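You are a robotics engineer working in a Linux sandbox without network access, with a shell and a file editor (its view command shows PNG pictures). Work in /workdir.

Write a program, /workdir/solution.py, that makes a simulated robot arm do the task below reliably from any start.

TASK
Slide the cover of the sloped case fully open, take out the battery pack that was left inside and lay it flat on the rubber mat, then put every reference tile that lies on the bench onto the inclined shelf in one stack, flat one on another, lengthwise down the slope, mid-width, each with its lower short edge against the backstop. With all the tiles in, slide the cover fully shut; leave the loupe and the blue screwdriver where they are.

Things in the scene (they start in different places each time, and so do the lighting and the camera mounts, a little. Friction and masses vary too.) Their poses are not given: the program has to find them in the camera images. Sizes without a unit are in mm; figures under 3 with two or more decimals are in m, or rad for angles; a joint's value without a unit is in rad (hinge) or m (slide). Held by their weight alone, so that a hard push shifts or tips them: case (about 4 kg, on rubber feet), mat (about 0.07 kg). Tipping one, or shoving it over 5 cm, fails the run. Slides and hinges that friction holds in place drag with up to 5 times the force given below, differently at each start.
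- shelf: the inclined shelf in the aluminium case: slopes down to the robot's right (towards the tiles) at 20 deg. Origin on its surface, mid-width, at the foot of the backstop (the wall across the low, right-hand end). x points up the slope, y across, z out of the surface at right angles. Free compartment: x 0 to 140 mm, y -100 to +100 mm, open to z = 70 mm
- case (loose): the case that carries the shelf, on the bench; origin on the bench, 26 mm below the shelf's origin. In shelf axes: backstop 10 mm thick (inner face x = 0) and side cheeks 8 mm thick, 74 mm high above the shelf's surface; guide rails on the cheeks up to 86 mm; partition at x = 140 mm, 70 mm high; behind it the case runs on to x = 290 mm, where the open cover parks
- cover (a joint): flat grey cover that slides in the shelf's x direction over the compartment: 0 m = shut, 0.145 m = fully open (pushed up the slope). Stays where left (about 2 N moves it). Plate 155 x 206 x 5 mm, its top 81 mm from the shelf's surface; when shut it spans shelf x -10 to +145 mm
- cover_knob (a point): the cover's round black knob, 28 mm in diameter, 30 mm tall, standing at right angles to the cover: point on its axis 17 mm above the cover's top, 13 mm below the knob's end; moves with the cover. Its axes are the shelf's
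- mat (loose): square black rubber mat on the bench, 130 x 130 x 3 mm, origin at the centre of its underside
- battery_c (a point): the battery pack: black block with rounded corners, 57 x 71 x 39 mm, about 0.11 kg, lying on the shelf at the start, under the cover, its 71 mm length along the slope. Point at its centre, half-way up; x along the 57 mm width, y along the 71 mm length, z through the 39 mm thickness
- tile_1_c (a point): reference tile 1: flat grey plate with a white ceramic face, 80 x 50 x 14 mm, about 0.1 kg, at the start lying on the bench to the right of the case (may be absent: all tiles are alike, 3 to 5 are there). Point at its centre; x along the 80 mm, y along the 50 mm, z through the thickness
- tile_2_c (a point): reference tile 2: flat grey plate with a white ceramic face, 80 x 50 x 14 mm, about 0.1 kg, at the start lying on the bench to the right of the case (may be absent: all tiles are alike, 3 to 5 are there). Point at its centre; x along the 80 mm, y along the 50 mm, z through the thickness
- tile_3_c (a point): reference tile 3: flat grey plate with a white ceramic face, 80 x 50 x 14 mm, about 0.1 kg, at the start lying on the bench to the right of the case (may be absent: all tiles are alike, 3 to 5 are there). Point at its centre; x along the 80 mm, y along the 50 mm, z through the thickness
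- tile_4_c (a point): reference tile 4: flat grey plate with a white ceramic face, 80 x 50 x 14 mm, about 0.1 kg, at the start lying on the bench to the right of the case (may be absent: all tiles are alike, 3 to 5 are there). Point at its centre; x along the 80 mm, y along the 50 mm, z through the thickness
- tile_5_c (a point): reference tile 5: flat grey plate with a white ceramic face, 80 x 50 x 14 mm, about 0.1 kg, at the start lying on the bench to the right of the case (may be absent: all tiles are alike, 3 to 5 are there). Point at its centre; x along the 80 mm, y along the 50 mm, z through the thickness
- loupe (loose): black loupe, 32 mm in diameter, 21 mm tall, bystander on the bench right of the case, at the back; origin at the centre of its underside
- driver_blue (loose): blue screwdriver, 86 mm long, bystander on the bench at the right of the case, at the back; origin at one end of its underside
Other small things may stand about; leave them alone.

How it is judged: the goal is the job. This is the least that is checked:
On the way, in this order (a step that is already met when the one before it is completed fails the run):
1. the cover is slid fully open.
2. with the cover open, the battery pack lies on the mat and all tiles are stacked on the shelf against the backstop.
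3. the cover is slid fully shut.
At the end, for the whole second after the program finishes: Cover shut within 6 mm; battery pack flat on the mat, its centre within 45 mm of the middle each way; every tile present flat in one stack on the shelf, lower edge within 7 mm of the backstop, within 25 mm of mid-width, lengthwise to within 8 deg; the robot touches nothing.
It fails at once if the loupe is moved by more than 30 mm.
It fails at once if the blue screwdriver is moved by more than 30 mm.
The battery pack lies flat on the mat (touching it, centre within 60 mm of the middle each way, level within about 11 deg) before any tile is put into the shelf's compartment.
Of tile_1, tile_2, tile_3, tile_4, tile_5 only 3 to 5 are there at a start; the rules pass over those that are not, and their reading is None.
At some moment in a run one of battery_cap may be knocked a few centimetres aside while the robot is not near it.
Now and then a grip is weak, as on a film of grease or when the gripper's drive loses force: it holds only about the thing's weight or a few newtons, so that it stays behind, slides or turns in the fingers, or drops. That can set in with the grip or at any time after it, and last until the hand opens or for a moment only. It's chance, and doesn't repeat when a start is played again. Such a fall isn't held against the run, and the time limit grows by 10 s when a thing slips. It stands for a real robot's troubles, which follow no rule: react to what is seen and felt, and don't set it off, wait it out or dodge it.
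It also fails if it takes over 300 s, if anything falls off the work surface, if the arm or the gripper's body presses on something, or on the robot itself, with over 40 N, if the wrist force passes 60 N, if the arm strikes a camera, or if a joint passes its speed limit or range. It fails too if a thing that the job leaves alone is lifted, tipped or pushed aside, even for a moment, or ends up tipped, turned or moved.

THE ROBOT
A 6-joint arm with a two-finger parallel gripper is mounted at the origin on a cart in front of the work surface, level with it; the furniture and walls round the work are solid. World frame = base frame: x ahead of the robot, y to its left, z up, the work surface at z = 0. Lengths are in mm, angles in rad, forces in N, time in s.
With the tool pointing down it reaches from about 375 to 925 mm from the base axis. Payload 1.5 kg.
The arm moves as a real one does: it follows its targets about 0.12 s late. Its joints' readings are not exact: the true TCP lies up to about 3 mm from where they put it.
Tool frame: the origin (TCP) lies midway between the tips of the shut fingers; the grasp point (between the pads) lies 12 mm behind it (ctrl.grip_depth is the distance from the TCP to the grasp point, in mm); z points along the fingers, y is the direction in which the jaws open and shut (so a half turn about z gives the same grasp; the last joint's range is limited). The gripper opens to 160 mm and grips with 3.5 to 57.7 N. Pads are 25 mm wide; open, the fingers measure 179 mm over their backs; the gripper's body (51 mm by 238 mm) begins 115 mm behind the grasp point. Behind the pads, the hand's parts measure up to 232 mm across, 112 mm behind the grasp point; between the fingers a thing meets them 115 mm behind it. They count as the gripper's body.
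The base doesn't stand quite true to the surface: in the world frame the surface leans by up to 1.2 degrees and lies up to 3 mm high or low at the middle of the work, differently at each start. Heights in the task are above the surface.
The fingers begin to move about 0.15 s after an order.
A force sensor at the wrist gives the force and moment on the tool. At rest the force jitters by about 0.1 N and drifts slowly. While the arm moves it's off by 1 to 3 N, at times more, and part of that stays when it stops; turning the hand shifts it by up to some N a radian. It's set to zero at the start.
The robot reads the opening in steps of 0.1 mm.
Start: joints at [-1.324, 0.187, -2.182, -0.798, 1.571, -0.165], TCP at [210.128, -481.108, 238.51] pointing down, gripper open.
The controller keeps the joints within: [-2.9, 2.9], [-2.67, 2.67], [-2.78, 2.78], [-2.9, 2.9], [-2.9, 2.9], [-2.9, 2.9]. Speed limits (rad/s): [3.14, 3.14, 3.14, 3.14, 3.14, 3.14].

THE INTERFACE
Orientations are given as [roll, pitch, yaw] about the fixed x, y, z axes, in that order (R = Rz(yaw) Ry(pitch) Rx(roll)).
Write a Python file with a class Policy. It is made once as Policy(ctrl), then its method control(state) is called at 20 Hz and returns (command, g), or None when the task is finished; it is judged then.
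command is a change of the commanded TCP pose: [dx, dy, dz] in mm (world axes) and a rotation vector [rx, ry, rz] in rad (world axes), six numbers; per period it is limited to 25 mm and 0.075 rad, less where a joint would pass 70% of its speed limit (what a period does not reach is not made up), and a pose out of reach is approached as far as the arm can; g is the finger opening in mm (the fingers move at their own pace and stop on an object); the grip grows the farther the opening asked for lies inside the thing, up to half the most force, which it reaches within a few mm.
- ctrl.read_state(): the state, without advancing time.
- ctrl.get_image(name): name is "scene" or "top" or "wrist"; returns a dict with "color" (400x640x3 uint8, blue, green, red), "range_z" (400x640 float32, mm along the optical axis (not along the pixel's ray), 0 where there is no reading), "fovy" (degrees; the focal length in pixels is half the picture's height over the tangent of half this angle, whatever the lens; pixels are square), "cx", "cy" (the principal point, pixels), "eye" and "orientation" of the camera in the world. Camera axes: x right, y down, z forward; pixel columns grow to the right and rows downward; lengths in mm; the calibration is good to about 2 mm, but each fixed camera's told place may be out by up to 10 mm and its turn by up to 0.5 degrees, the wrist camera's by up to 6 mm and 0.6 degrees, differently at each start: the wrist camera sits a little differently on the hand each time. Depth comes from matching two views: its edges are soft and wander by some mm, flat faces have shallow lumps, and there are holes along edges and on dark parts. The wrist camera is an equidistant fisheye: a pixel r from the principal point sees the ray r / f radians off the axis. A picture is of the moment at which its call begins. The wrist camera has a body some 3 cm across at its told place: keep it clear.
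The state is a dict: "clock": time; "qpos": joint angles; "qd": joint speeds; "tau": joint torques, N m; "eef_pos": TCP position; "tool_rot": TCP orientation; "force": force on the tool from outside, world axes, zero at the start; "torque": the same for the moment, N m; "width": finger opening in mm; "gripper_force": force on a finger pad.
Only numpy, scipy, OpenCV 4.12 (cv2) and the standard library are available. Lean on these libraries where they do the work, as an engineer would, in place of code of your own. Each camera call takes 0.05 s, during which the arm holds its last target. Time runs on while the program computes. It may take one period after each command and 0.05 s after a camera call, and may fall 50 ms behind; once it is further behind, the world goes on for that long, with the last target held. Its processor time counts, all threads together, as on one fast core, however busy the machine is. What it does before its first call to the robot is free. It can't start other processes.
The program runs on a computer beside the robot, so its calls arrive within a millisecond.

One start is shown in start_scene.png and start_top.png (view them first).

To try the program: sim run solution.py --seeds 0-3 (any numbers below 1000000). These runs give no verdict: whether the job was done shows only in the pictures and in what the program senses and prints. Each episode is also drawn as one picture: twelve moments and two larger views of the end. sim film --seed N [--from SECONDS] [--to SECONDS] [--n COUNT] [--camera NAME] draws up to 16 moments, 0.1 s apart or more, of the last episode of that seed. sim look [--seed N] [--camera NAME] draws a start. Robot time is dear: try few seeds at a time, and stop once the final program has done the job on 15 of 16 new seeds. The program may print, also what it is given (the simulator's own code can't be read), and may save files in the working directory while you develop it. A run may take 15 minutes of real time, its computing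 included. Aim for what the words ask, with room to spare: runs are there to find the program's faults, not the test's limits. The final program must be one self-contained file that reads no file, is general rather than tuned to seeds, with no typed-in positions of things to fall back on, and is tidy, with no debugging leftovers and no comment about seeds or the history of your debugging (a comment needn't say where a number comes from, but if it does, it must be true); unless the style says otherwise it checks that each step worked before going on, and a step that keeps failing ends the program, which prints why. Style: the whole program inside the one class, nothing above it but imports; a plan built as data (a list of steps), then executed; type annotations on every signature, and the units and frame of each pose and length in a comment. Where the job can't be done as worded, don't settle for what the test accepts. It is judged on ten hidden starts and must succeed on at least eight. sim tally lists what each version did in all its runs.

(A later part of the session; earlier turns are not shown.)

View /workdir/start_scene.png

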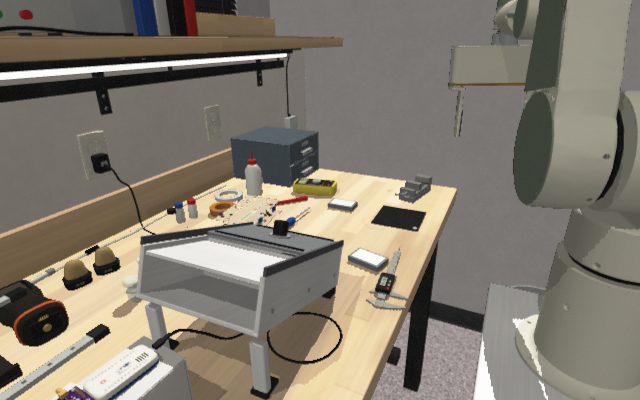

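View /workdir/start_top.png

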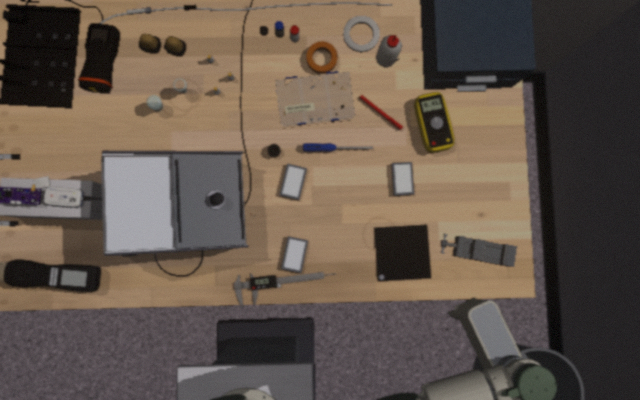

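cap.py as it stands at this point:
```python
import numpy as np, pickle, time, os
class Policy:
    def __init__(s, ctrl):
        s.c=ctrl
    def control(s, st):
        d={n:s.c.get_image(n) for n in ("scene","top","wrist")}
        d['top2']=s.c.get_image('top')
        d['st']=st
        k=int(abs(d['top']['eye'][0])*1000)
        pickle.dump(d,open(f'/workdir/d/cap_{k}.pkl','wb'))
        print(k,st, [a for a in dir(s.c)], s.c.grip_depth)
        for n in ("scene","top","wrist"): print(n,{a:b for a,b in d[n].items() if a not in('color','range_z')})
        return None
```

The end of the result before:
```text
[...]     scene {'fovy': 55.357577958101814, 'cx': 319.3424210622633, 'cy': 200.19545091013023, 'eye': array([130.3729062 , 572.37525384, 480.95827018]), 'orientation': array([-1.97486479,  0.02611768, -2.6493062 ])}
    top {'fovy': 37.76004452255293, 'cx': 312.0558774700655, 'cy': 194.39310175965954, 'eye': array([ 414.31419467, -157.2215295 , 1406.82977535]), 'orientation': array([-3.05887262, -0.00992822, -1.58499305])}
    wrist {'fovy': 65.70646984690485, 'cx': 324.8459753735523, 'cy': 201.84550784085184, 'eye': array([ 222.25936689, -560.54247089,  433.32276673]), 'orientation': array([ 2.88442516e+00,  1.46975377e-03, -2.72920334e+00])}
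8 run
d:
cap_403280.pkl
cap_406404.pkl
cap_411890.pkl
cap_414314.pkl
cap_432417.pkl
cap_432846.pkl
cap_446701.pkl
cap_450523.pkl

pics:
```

```bash
cd /workdir; i=0; for k in 432846 450523 411890 403280 446701 406404 432417 414314; do mv d/cap_$k.pkl d/c$i.pkl; i=$((i+1)); done
cat > u.py <<'E'
import numpy as np, pickle, cv2
from scipy.spatial.transform import Rotation as Rot
def cloud(im,fish=False):
    f=200/np.tan(np.radians(im['fovy'])/2)
    u,v=np.meshgrid(np.arange(640.),np.arange(400.))
    x=(u-im['cx'])/f;y=(v-im['cy'])/f
    if fish:
        r=np.hypot(x,y)+1e-9;k=np.tan(r)/r;x=x*k;y=y*k
    z=im['range_z']
    P=np.stack([x*z,y*z,z],-1)@Rot.from_euler('xyz',im['orientation']).as_matrix().T+im['eye']
    P[z==0]=np.nan
    return P
def cm(z,a,b):
    o=cv2.applyColorMap(np.clip(np.nan_to_num((z-a)/(b-a))*255,0,255).astype('u1'),cv2.COLORMAP_TURBO);o[np.isnan(z)]=0;return o
def L(n): return pickle.load(open(n,'rb'))
E
python3 -c "
from u import *
D=[L(f'd/c{i}.pkl') for i in range(8)]
cv2.imwrite('a.png',np.vstack([np.hstack([D[2*i+j]['top']['color'] for j in range(2)]) for i in range(4)]))
d=D[1]
cv2.imwrite('b.png',np.vstack([np.hstack([d[n]['color'],cm(cloud(d[n],n=='wrist')[...,2],-20,60 if n!='scene' else 200)]) for n in ('top','scene','wrist')]))
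"
```

View /workdir/a.png

View /workdir/b.png

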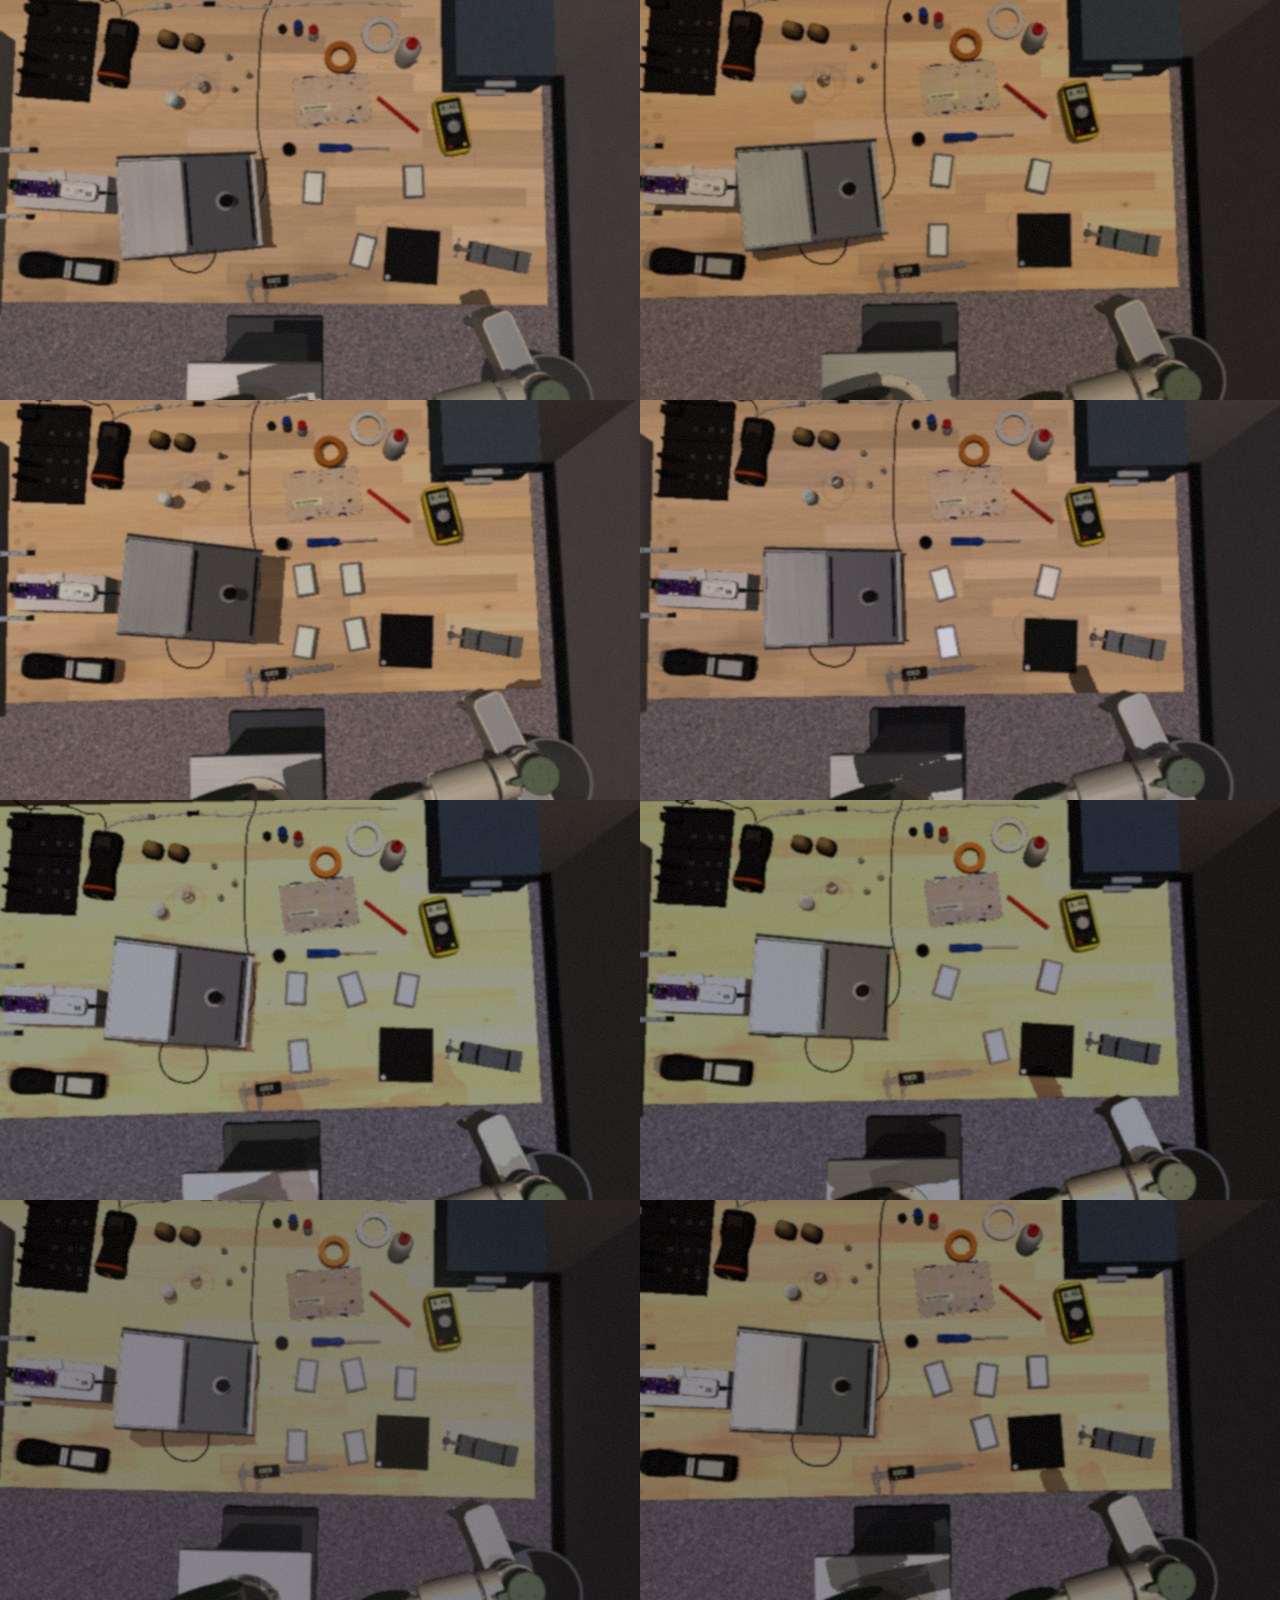

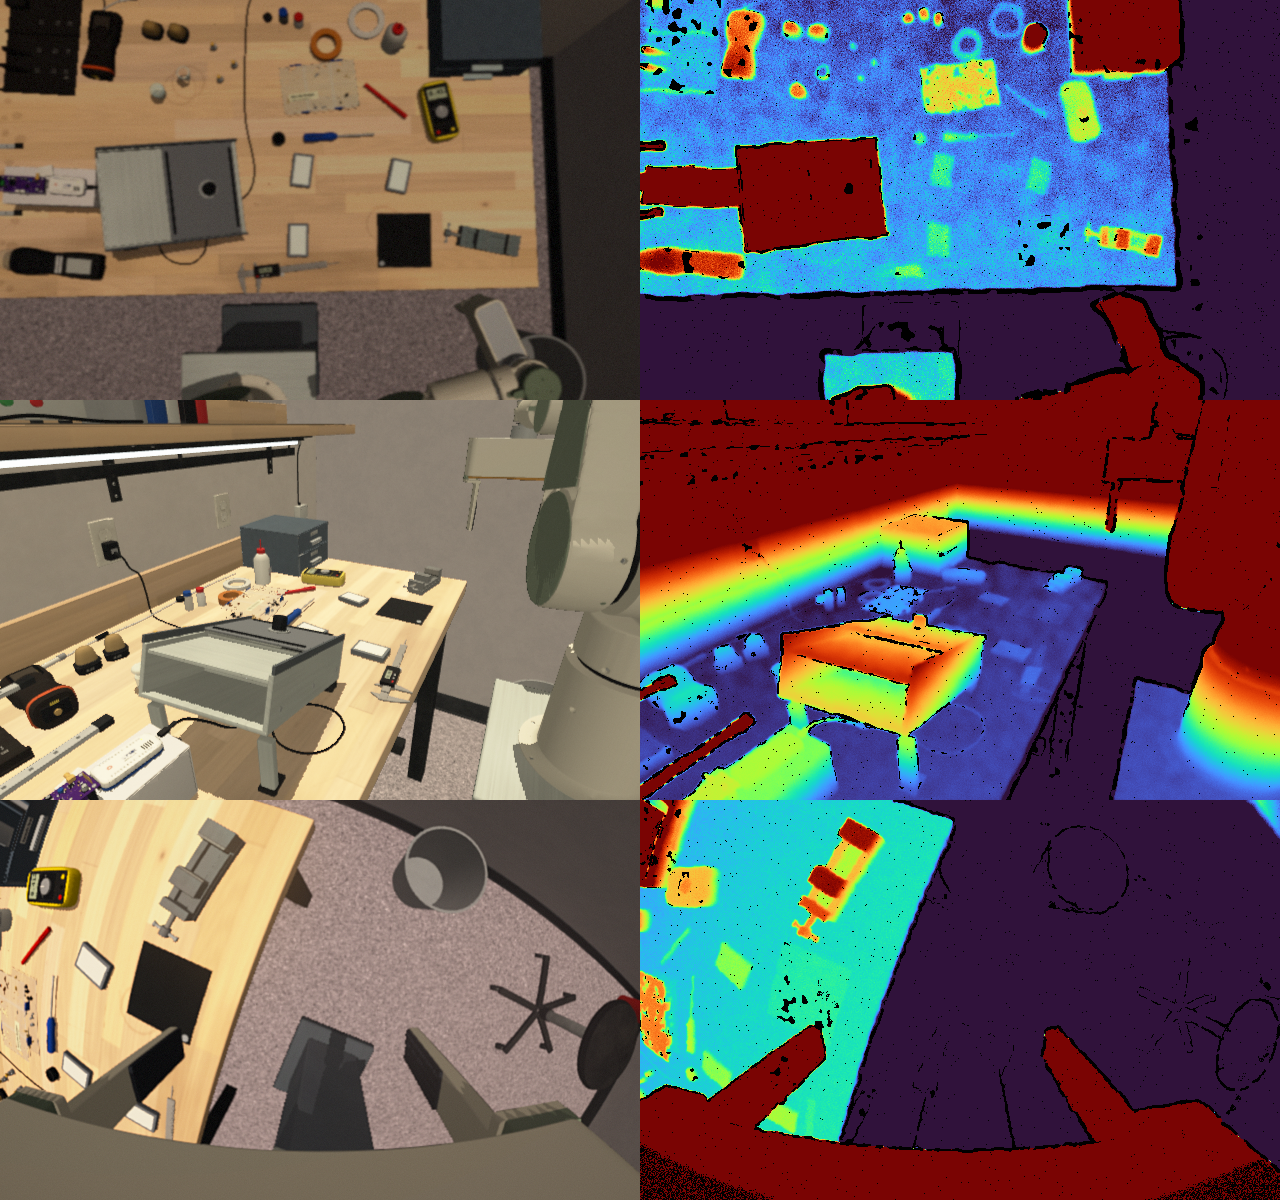

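```bash
cd /workdir; cat > t1.py <<'E'
from u import *
from scipy import ndimage as ni
out=[]
for i in range(8):
    d=L(f'd/c{i}.pkl');P=cloud(d['top']);P2=cloud(d['top2'])
    m=(abs(P[...,2])<30)&(P[...,0]>300)
    Q=P[m][::5];w=np.ones(len(Q),bool)
    for t in (15,8,5,5):
        c=np.linalg.lstsq(np.c_[Q[w,:2],np.ones(w.sum())],Q[w,2],rcond=None)[0];r=Q[:,2]-Q[:,:2]@c[:2]-c[2];w=abs(r)<t
    h=P[...,2]-P[...,:2]@c[:2]-c[2]
    dd=(P-P2)[...,2]
    print(i,c,r[w].std(),np.nanstd(dd[m]),np.nanstd(cv2.blur(np.nan_to_num(dd),(7,7))[m]))
    ok=np.isfinite(h).astype(float);hs=cv2.GaussianBlur(np.nan_to_num(h),(0,0),1.5)/(cv2.GaussianBlur(ok,(0,0),1.5)+1e-6)
    if i in(2,4):out.append(np.hstack([cm(hs,-5,25),cm(hs,80,220)]))
    for (u,v) in [(225,200),(150,200),(300,180),(400,250)]: print('  ',P[v,u].round())
cv2.imwrite('a.png',np.vstack(out))
E
python3 t1.py
cat > cap.py <<'E'
import numpy as np, pickle
from scipy.spatial.transform import Rotation as Rot
class Policy:
    def __init__(s, ctrl):
        s.c=ctrl; s.g=s.run(); s.w=160
    def control(s, st):
        s.st=st
        return next(s.g,None)
    def go(s,p,R,T):
        p0=s.st['eef_pos'];R0=Rot.from_euler('xyz',s.st['tool_rot'])
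        d=np.r_[np.array(p)-p0,(R*R0.inv()).as_rotvec()]
        t=np.linspace(0,1,int(T*20)+1);q=np.diff(t*t*(3-2*t))
        for k in q:
            yield d*k,s.w
            s.log.append(s.st)
        for k in range(16):
            yield np.zeros(6),s.w
            s.log.append(s.st)
            if k%3==0: print(k,(s.st['eef_pos']-p).round(2),(Rot.from_euler('xyz',s.st['tool_rot'])*R.inv()).as_rotvec().round(4),s.st['force'].round(2),s.st['width'])
        print(s.st['qpos'].round(2))
    def run(s):
        s.log=[]
        D=[]
        def R(y,t=0): return Rot.from_euler('x',t,degrees=True)*Rot.from_euler('xyz',[180,0,y],degrees=True)
        for p,r,w,T in [((480,-250,150),R(0),160,2),((560,-130,60),R(0),70,1.5),((520,-100,200),R(45),70,1.5),((520,10,200),R(90,20),160,1.5),((520,10,200),R(90,20),0,1.5),((520,10,200),R(-90,20),160,4)]:
            s.w=w
            yield from s.go(p,r,T)
            D.append((s.st,s.c.get_image('wrist'),s.c.get_image('scene')))
        pickle.dump((D,s.log),open('/workdir/d/w.pkl','wb'))
E
sim run cap.py --seeds 4; python3 -c "
from u import *
D,log=L('d/w.pkl')
cv2.imwrite('b.png',np.vstack([np.hstack([w['color'],cm(cloud(w,1)[...,2],*((-10,30) if i<2 else (0,220))),s['color']]) for i,(_,w,s) in enumerate(D) if i!=2]))
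print([round(s['width']) for s in log])
"
```

View /workdir/a.png

View /workdir/b.png

```text
0 [-1.40374634e-03  1.25049159e-02  8.42916472e+00] 2.576019716480233 4.831053681743233 1.762029534221314
   [nan nan nan]
   [530. 212. 170.]
   [ 592. -105.    3.]
   [ 422. -345.    9.]
1 [-0.01839215  0.00610636  5.8260904 ] 2.5549735900118247 4.842636968033385 1.7806992228550176
   [502.  47. 110.]
   [504. 203. 151.]
   [ 551. -119.   14.]
   [ 378. -356.   -2.]
2 [6.65595207e-03 1.71358160e-02 8.31513709e+00] 2.5609466750944616 4.906335985189406 1.753623808190851
   [523.  47. 142.]
   [525. 204. 180.]
   [ 576. -117.   27.]
   [ 399. -355.    7.]
3 [ 1.80843770e-02  1.11008471e-03 -9.62216286e+00] 2.5707728683120075 4.956849891287705 1.8470543803448871
   [510.  41. 146.]
   [511. 202. 164.]
   [ 568. -121.   13.]
   [ 395. -363.   -3.]
4 [-1.41961095e-02 -2.12145253e-03  2.90604142e+00] 2.552681988296307 4.840557242087439 1.8163785494352498
   [542.  39. 112.]
   [545. 195. 149.]
   [ 591. -128.   11.]
   [ 415. -362.   -1.]
5 [-8.51916546e-04  1.82700382e-02 -1.37898348e+00] 2.5868764149233816 5.006414902122969 1.9464155829368202
   [525.  46. 118.]
   [525. 204. 160.]
   [ 580. -122.   10.]
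   [ 403. -362.   -7.]
6 [-1.14827587e-02 -2.67547730e-04  1.60479140e+01] 2.5745812148240694 4.872617451897255 1.7791862148598676
   [506.  37. 129.]
   [499. 195. 169.]
   [ 565. -128.   19.]
   [ 401. -375.   13.]
7 [ 0.01756414  0.018256   -3.63235188] 2.5371156172134697 4.680931373260412 1.6628254711101635
   [512.  22. 112.]
   [511. 177. 152.]
   [ 565. -144.   13.]
   [nan nan nan]
seed 4: stopped at 15.34 s: the force at the wrist passed 60 N (15.34 s)
  peaks (forces smoothed over 0.04 s; joint_speed as a share of its limit): {'wrist_N': 64.6, 'joint_speed': 0.34}
  printed:
    0 [-0.68 -2.05  1.39] [-0.0001 -0.0055 -0.0049] [1.22 0.52 0.03] 160.00799999999998
    3 [ 0.23 -1.78  1.35] [-0.001  -0.0059 -0.0006] [ 0.6  -0.07  0.23] 160.00799999999998
    6 [ 0.28 -1.78  1.37] [-0.001  -0.006  -0.0004] [ 0.7  -0.13  0.1 ] 160.00799999999998
    9 [ 0.36 -1.83  1.43] [-0.0011 -0.0062 -0.0004] [ 0.75 -0.07  0.12] 160.00799999999998
    12 [ 0.4  -1.84  1.44] [-0.0011 -0.0062 -0.0004] [0.47 0.11 0.17] 160.00799999999998
    15 [ 0.36 -1.81  1.3 ] [-0.001  -0.006  -0.0003] [ 0.52 -0.    0.26] 160.00799999999998
    [-0.64  0.43 -2.24 -1.1   1.57 -0.64]
    0 [-0.55 -0.5   0.4 ] [0.0003 0.0005 0.0011] [ 1.01  0.23 -0.34] 69.94699999999999
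    3 [ 0.17 -0.2   0.26] [-0.0005 -0.0004  0.    ] [ 0.75 -0.18 -0.01] 69.94699999999999
    6 [ 0.18 -0.17  0.24] [-0.0005 -0.0004 -0.0001] [ 1.   -0.09  0.15] 69.94699999999999
    9 [ 0.15 -0.15  0.22] [-0.0004 -0.0003 -0.0001] [ 1.   -0.24 -0.09] 69.94699999999999
    12 [ 0.14 -0.14  0.2 ] [-0.0004 -0.0003 -0.0001] [ 0.94 -0.09 -0.1 ] 69.94699999999999
    15 [0.17 0.05 0.15] [-0.0004 -0.0002  0.0003] [ 0.91 -0.03 -0.  ] 69.94699999999999
    [-0.38  0.71 -2.17 -1.31  1.57 -0.38]
    0 [-0.21  0.37 -0.17] [-0.0008 -0.0019 -0.0074] [1.17 0.35 0.42] 69.94699999999999
    3 [-0.67  0.45 -0.15] [ 0.      0.0006 -0.0004] [ 1.13 -0.31 -0.5 ] 69.94699999999999
    6 [-0.32  0.38 -0.29] [0.0002 0.0007 0.0003] [ 1.43 -0.13  0.01] 69.94699999999999
    9 [-0.22  0.34 -0.35] [0.0002 0.0008 0.0004] [ 1.64  0.02 -0.02] 69.94699999999999
    12 [-0.12  0.29 -0.28] [0.0001 0.0007 0.0004] [ 1.35 -0.02 -0.08] 69.94699999999999
    15 [-0.08  0.27 -0.25] [0.0001 0.0006 0.0004] [ 1.57  0.08 -0.14] 69.94699999999999
    [-0.35  0.28 -2.22 -0.93  1.57 -1.14]
    0 [-0.21 -1.62  0.06] [-0.0047  0.0014 -0.008 ] [ 1.56  0.37 -0.09] 160.00799999999998
    3 [-0.13 -0.49  0.02] [-0.0011  0.0001 -0.001 ] [ 1.18  0.28 -0.03] 160.00799999999998
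    6 [-0.1  -0.29  0.01] [-0.0004  0.     -0.0003] [1.4  0.23 0.26] 160.00799999999998
    9 [-0.03 -0.2   0.03] [-0.0002 -0.     -0.0002] [1.26 0.24 0.24] 160.00799999999998
    12 [-0.   -0.14  0.03] [-0.0001 -0.     -0.0002] [1.3  0.01 0.03] 160.00799999999998
    15 [ 0.01 -0.11  0.04] [-0.     -0.     -0.0001] [1.22 0.04 0.11] 160.00799999999998
    [-0.33  0.26 -2.22 -0.79  1.9  -1.92]
    0 [0.01 0.02 0.01] [0.0001 0.     0.    ] [1.28 0.05 0.09] 0.45199999999999996
    3 [0.01 0.02 0.01] [0.0001 0.     0.    ] [1.18 0.31 0.26] 0.45199999999999996
    6 [0.01 0.02 0.01] [0.0001 0.     0.    ] [1.22 0.34 0.11] 0.45199999999999996
    9 [0.01 0.02 0.01] [0.0001 0.     0.    ] [1.22 0.29 0.13] 0.45199999999999996
    12 [0.01 0.02 0.01] [0.0001 0.     0.    ] [ 1.43  0.45 -0.02] 0.45199999999999996
    15 [0.01 0.02 0.01] [0.0001 0.     0.    ] [1.34 0.21 0.2 ] 0.45199999999999996
    [-0.32  0.26 -2.22 -0.79  1.9  -1.92]
seed 4 drawn, picture: /workdir/pics/film_9_4.png
1 run
Traceback (most recent call last):
  File "<string>", line 3, in <module>
    D,log=L('d/w.pkl')
          ~^^^^^^^^^^^
  File "/workdir/u.py", line 15, in L
    def L(n): return pickle.load(open(n,'rb'))
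                                 ~~~~^^^^^^^^
FileNotFoundError: [Errno 2] No such file or directory: 'd/w.pkl'
```

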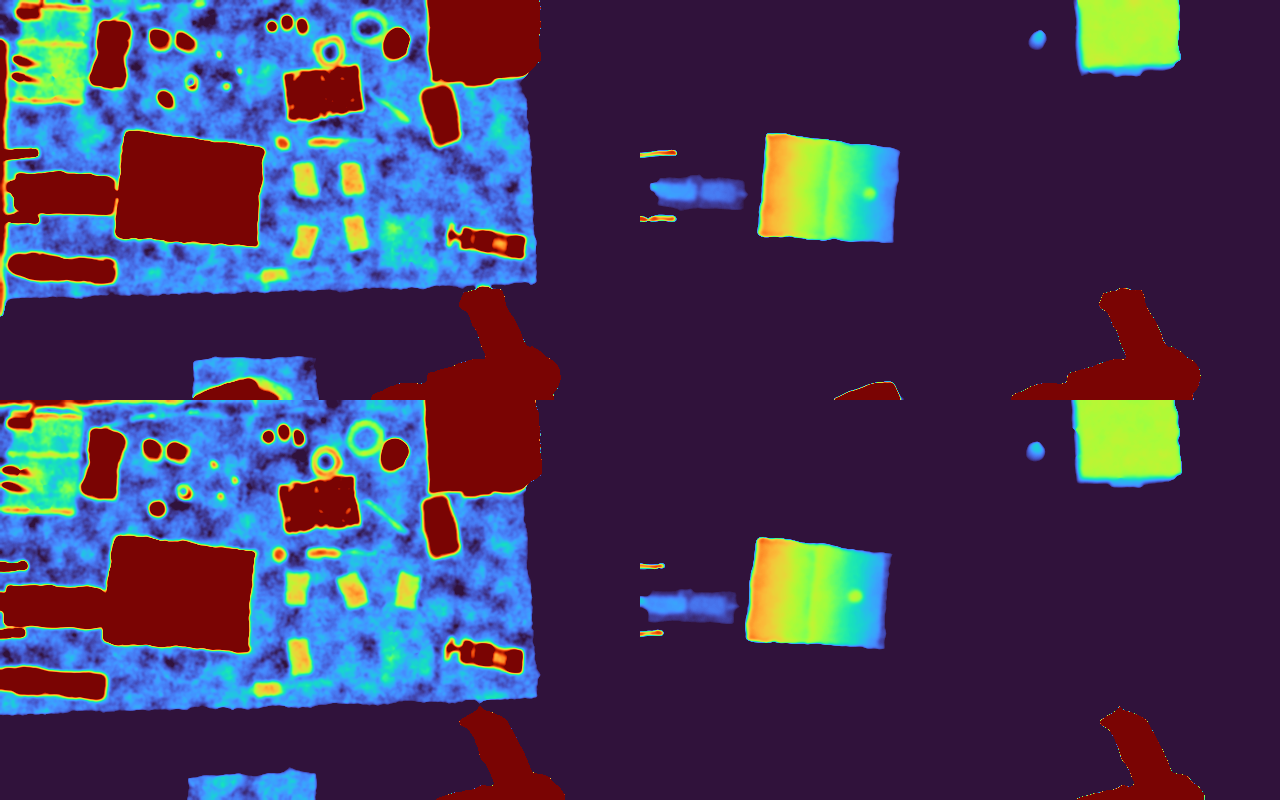

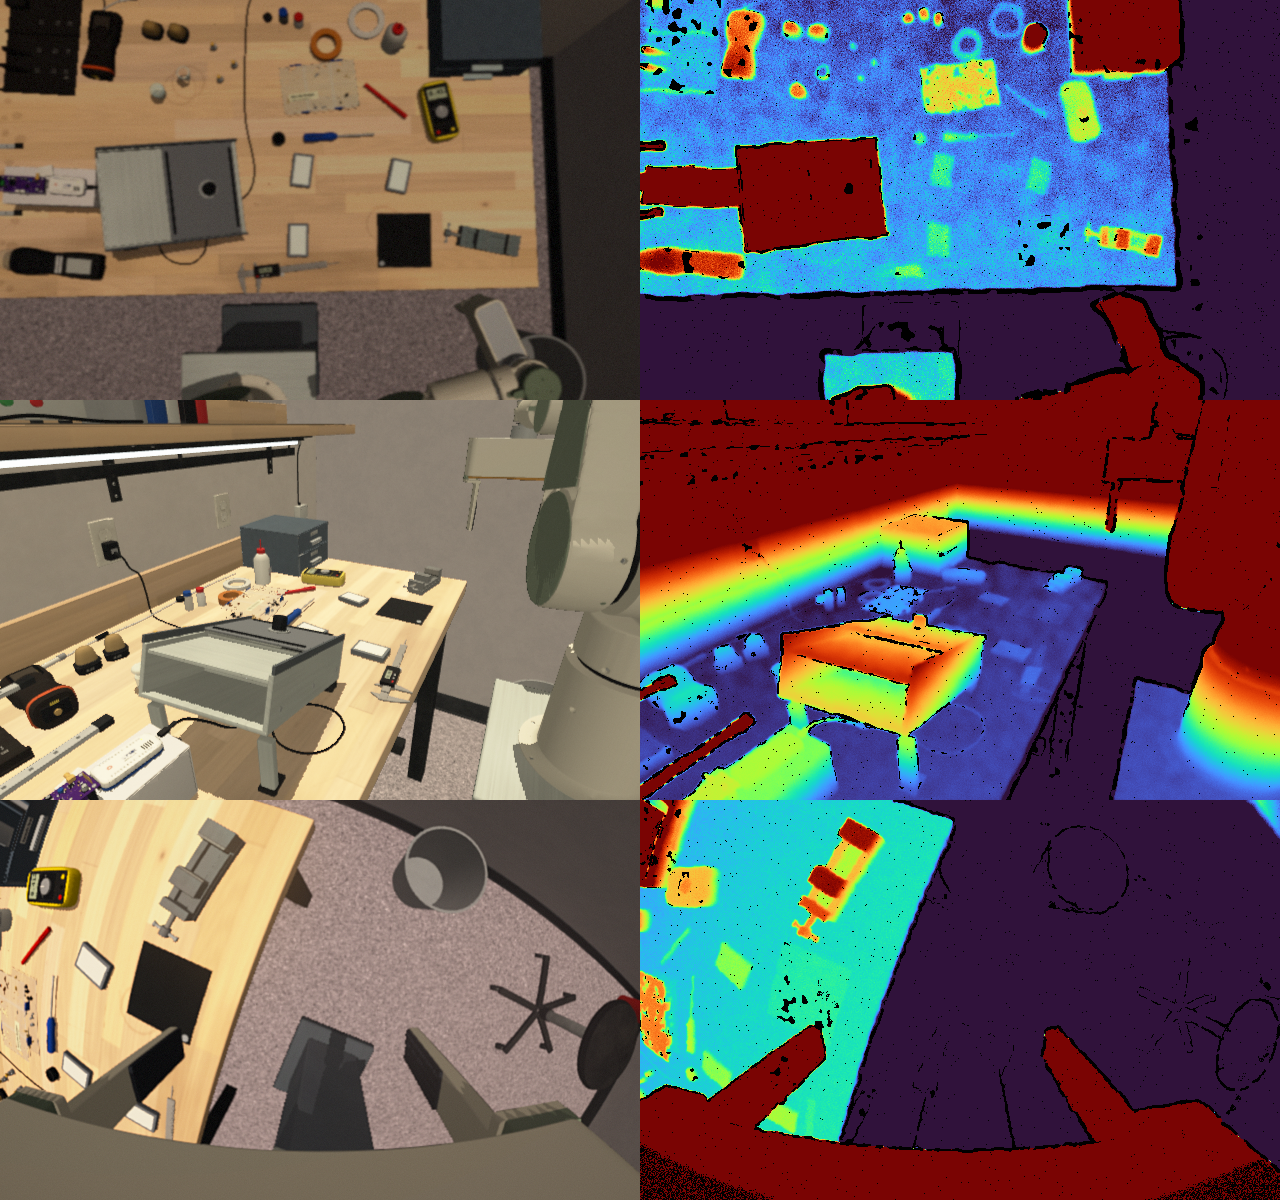

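View /workdir/pics/film_9_4.png

```bash
cd /workdir; sed -i 's/,((520,10,200),R(-90,20),160,4)//; /if k%3==0/d' cap.py; sim run cap.py --seeds 4; python3 -c "
from u import *
D,log=L('d/w.pkl')
cv2.imwrite('b.png',np.vstack([np.hstack([w['color'],cm(cloud(w,1)[...,2],*((-15,25) if i<2 else (0,220))),s['color']]) for i,(_,w,s) in enumerate(D) if i!=2]))
print([round(s['width']) for s in log])
for st,w,s in D:
  R=Rot.from_euler('xyz',st['tool_rot']);print(R.inv().apply(w['eye']-st['eef_pos']),(R.inv()*Rot.from_euler('xyz',w['orientation'])).as_euler('xyz'))
"
```

View /workdir/b.png

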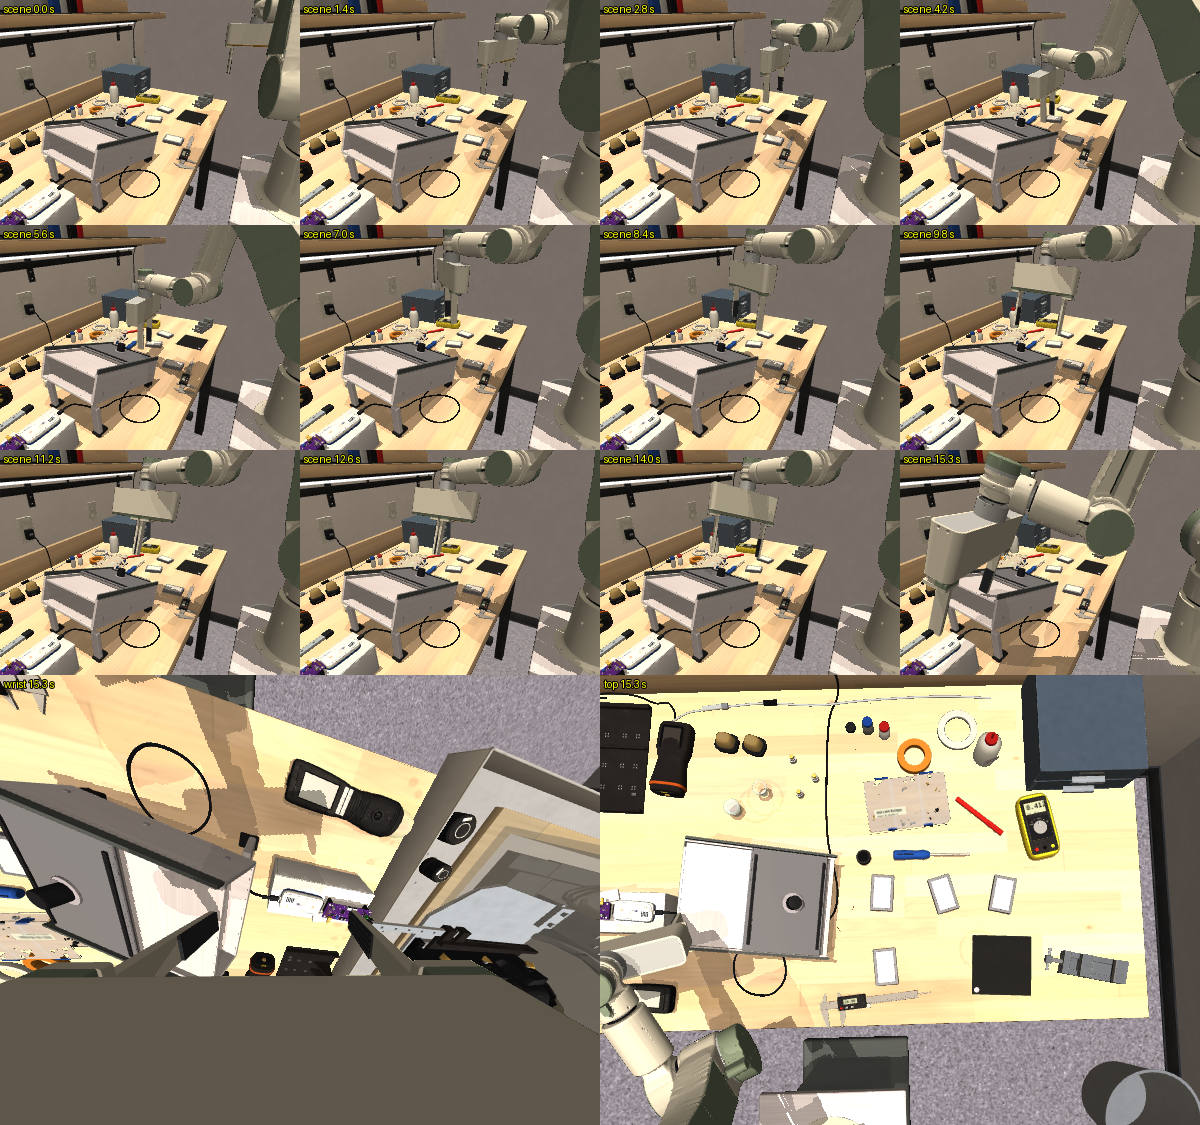

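```text
seed 4: ran (13.8 s)
  peaks (forces smoothed over 0.04 s; joint_speed as a share of its limit): {'wrist_N': 0.98, 'joint_speed': 0.24}
  printed:
    [-0.64  0.43 -2.24 -1.1   1.57 -0.64]
    [-0.38  0.71 -2.17 -1.31  1.57 -0.38]
    [-0.35  0.28 -2.22 -0.93  1.57 -1.14]
    [-0.33  0.26 -2.22 -0.79  1.9  -1.92]
    [-0.32  0.26 -2.22 -0.79  1.9  -1.92]
seed 4 drawn, picture: /workdir/pics/film_10_4.png
1 run
[160, 160, 160, 160, 160, 160, 160, 160, 160, 160, 160, 160, 160, 160, 160, 160, 160, 160, 160, 160, 160, 160, 160, 160, 160, 160, 160, 160, 160, 160, 160, 160, 160, 160, 160, 160, 160, 160, 160, 160, 160, 160, 160, 160, 160, 160, 160, 160, 160, 160, 160, 160, 160, 160, 160, 160, 160, 160, 160, 156, 147, 138, 128, 118, 108, 98, 88, 78, 73, 71, 70, 70, 70, 70, 70, 70, 70, 70, 70, 70, 70, 70, 70, 70, 70, 70, 70, 70, 70, 70, 70, 70, 70, 70, 70, 70, 70, 70, 70, 70, 70, 70, 70, 70, 70, 70, 70, 70, 70, 70, 70, 70, 70, 70, 70, 70, 70, 70, 70, 70, 70, 70, 70, 70, 70, 70, 70, 70, 70, 70, 70, 70, 70, 70, 70, 70, 70, 70, 70, 70, 70, 70, 70, 70, 70, 70, 70, 70, 70, 70, 70, 74, 83, 92, 102, 112, 122, 132, 142, 152, 157, 159, 160, 160, 160, 160, 160, 160, 160, 160, 160, 160, 160, 160, 160, 160, 160, 160, 160, 160, 160, 160, 160, 160, 160, 160, 160, 160, 160, 160, 160, 160, 160, 160, 160, 160, 160, 156, 147, 138, 128, 118, 108, 98, 88, 77, 67, 57, 47, 37, 27, 16, 7, 2, 1, 0, 0, 0, 0, 0, 0, 0, 0, 0, 0, 0, 0, 0, 0, 0, 0, 0, 0, 0, 0, 0, 0, 0, 0, 0]
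[  77.59169564   20.77387242 -199.73638276] [-2.46070510e-01  5.80220603e-04  1.57036058e+00]
[  77.59123356   20.77621184 -199.73558029] [-2.46072783e-01  5.80556242e-04  1.57036364e+00]
[  77.59063748   20.77703391 -199.73380958] [-2.46076108e-01  5.80628192e-04  1.57036488e+00]
[  77.59210376   20.77609634 -199.73570607] [-2.46073647e-01  5.83929291e-04  1.57035944e+00]
[  77.59167873   20.77568196 -199.7350404 ] [-2.46073334e-01  5.79863984e-04  1.57035916e+00]
```

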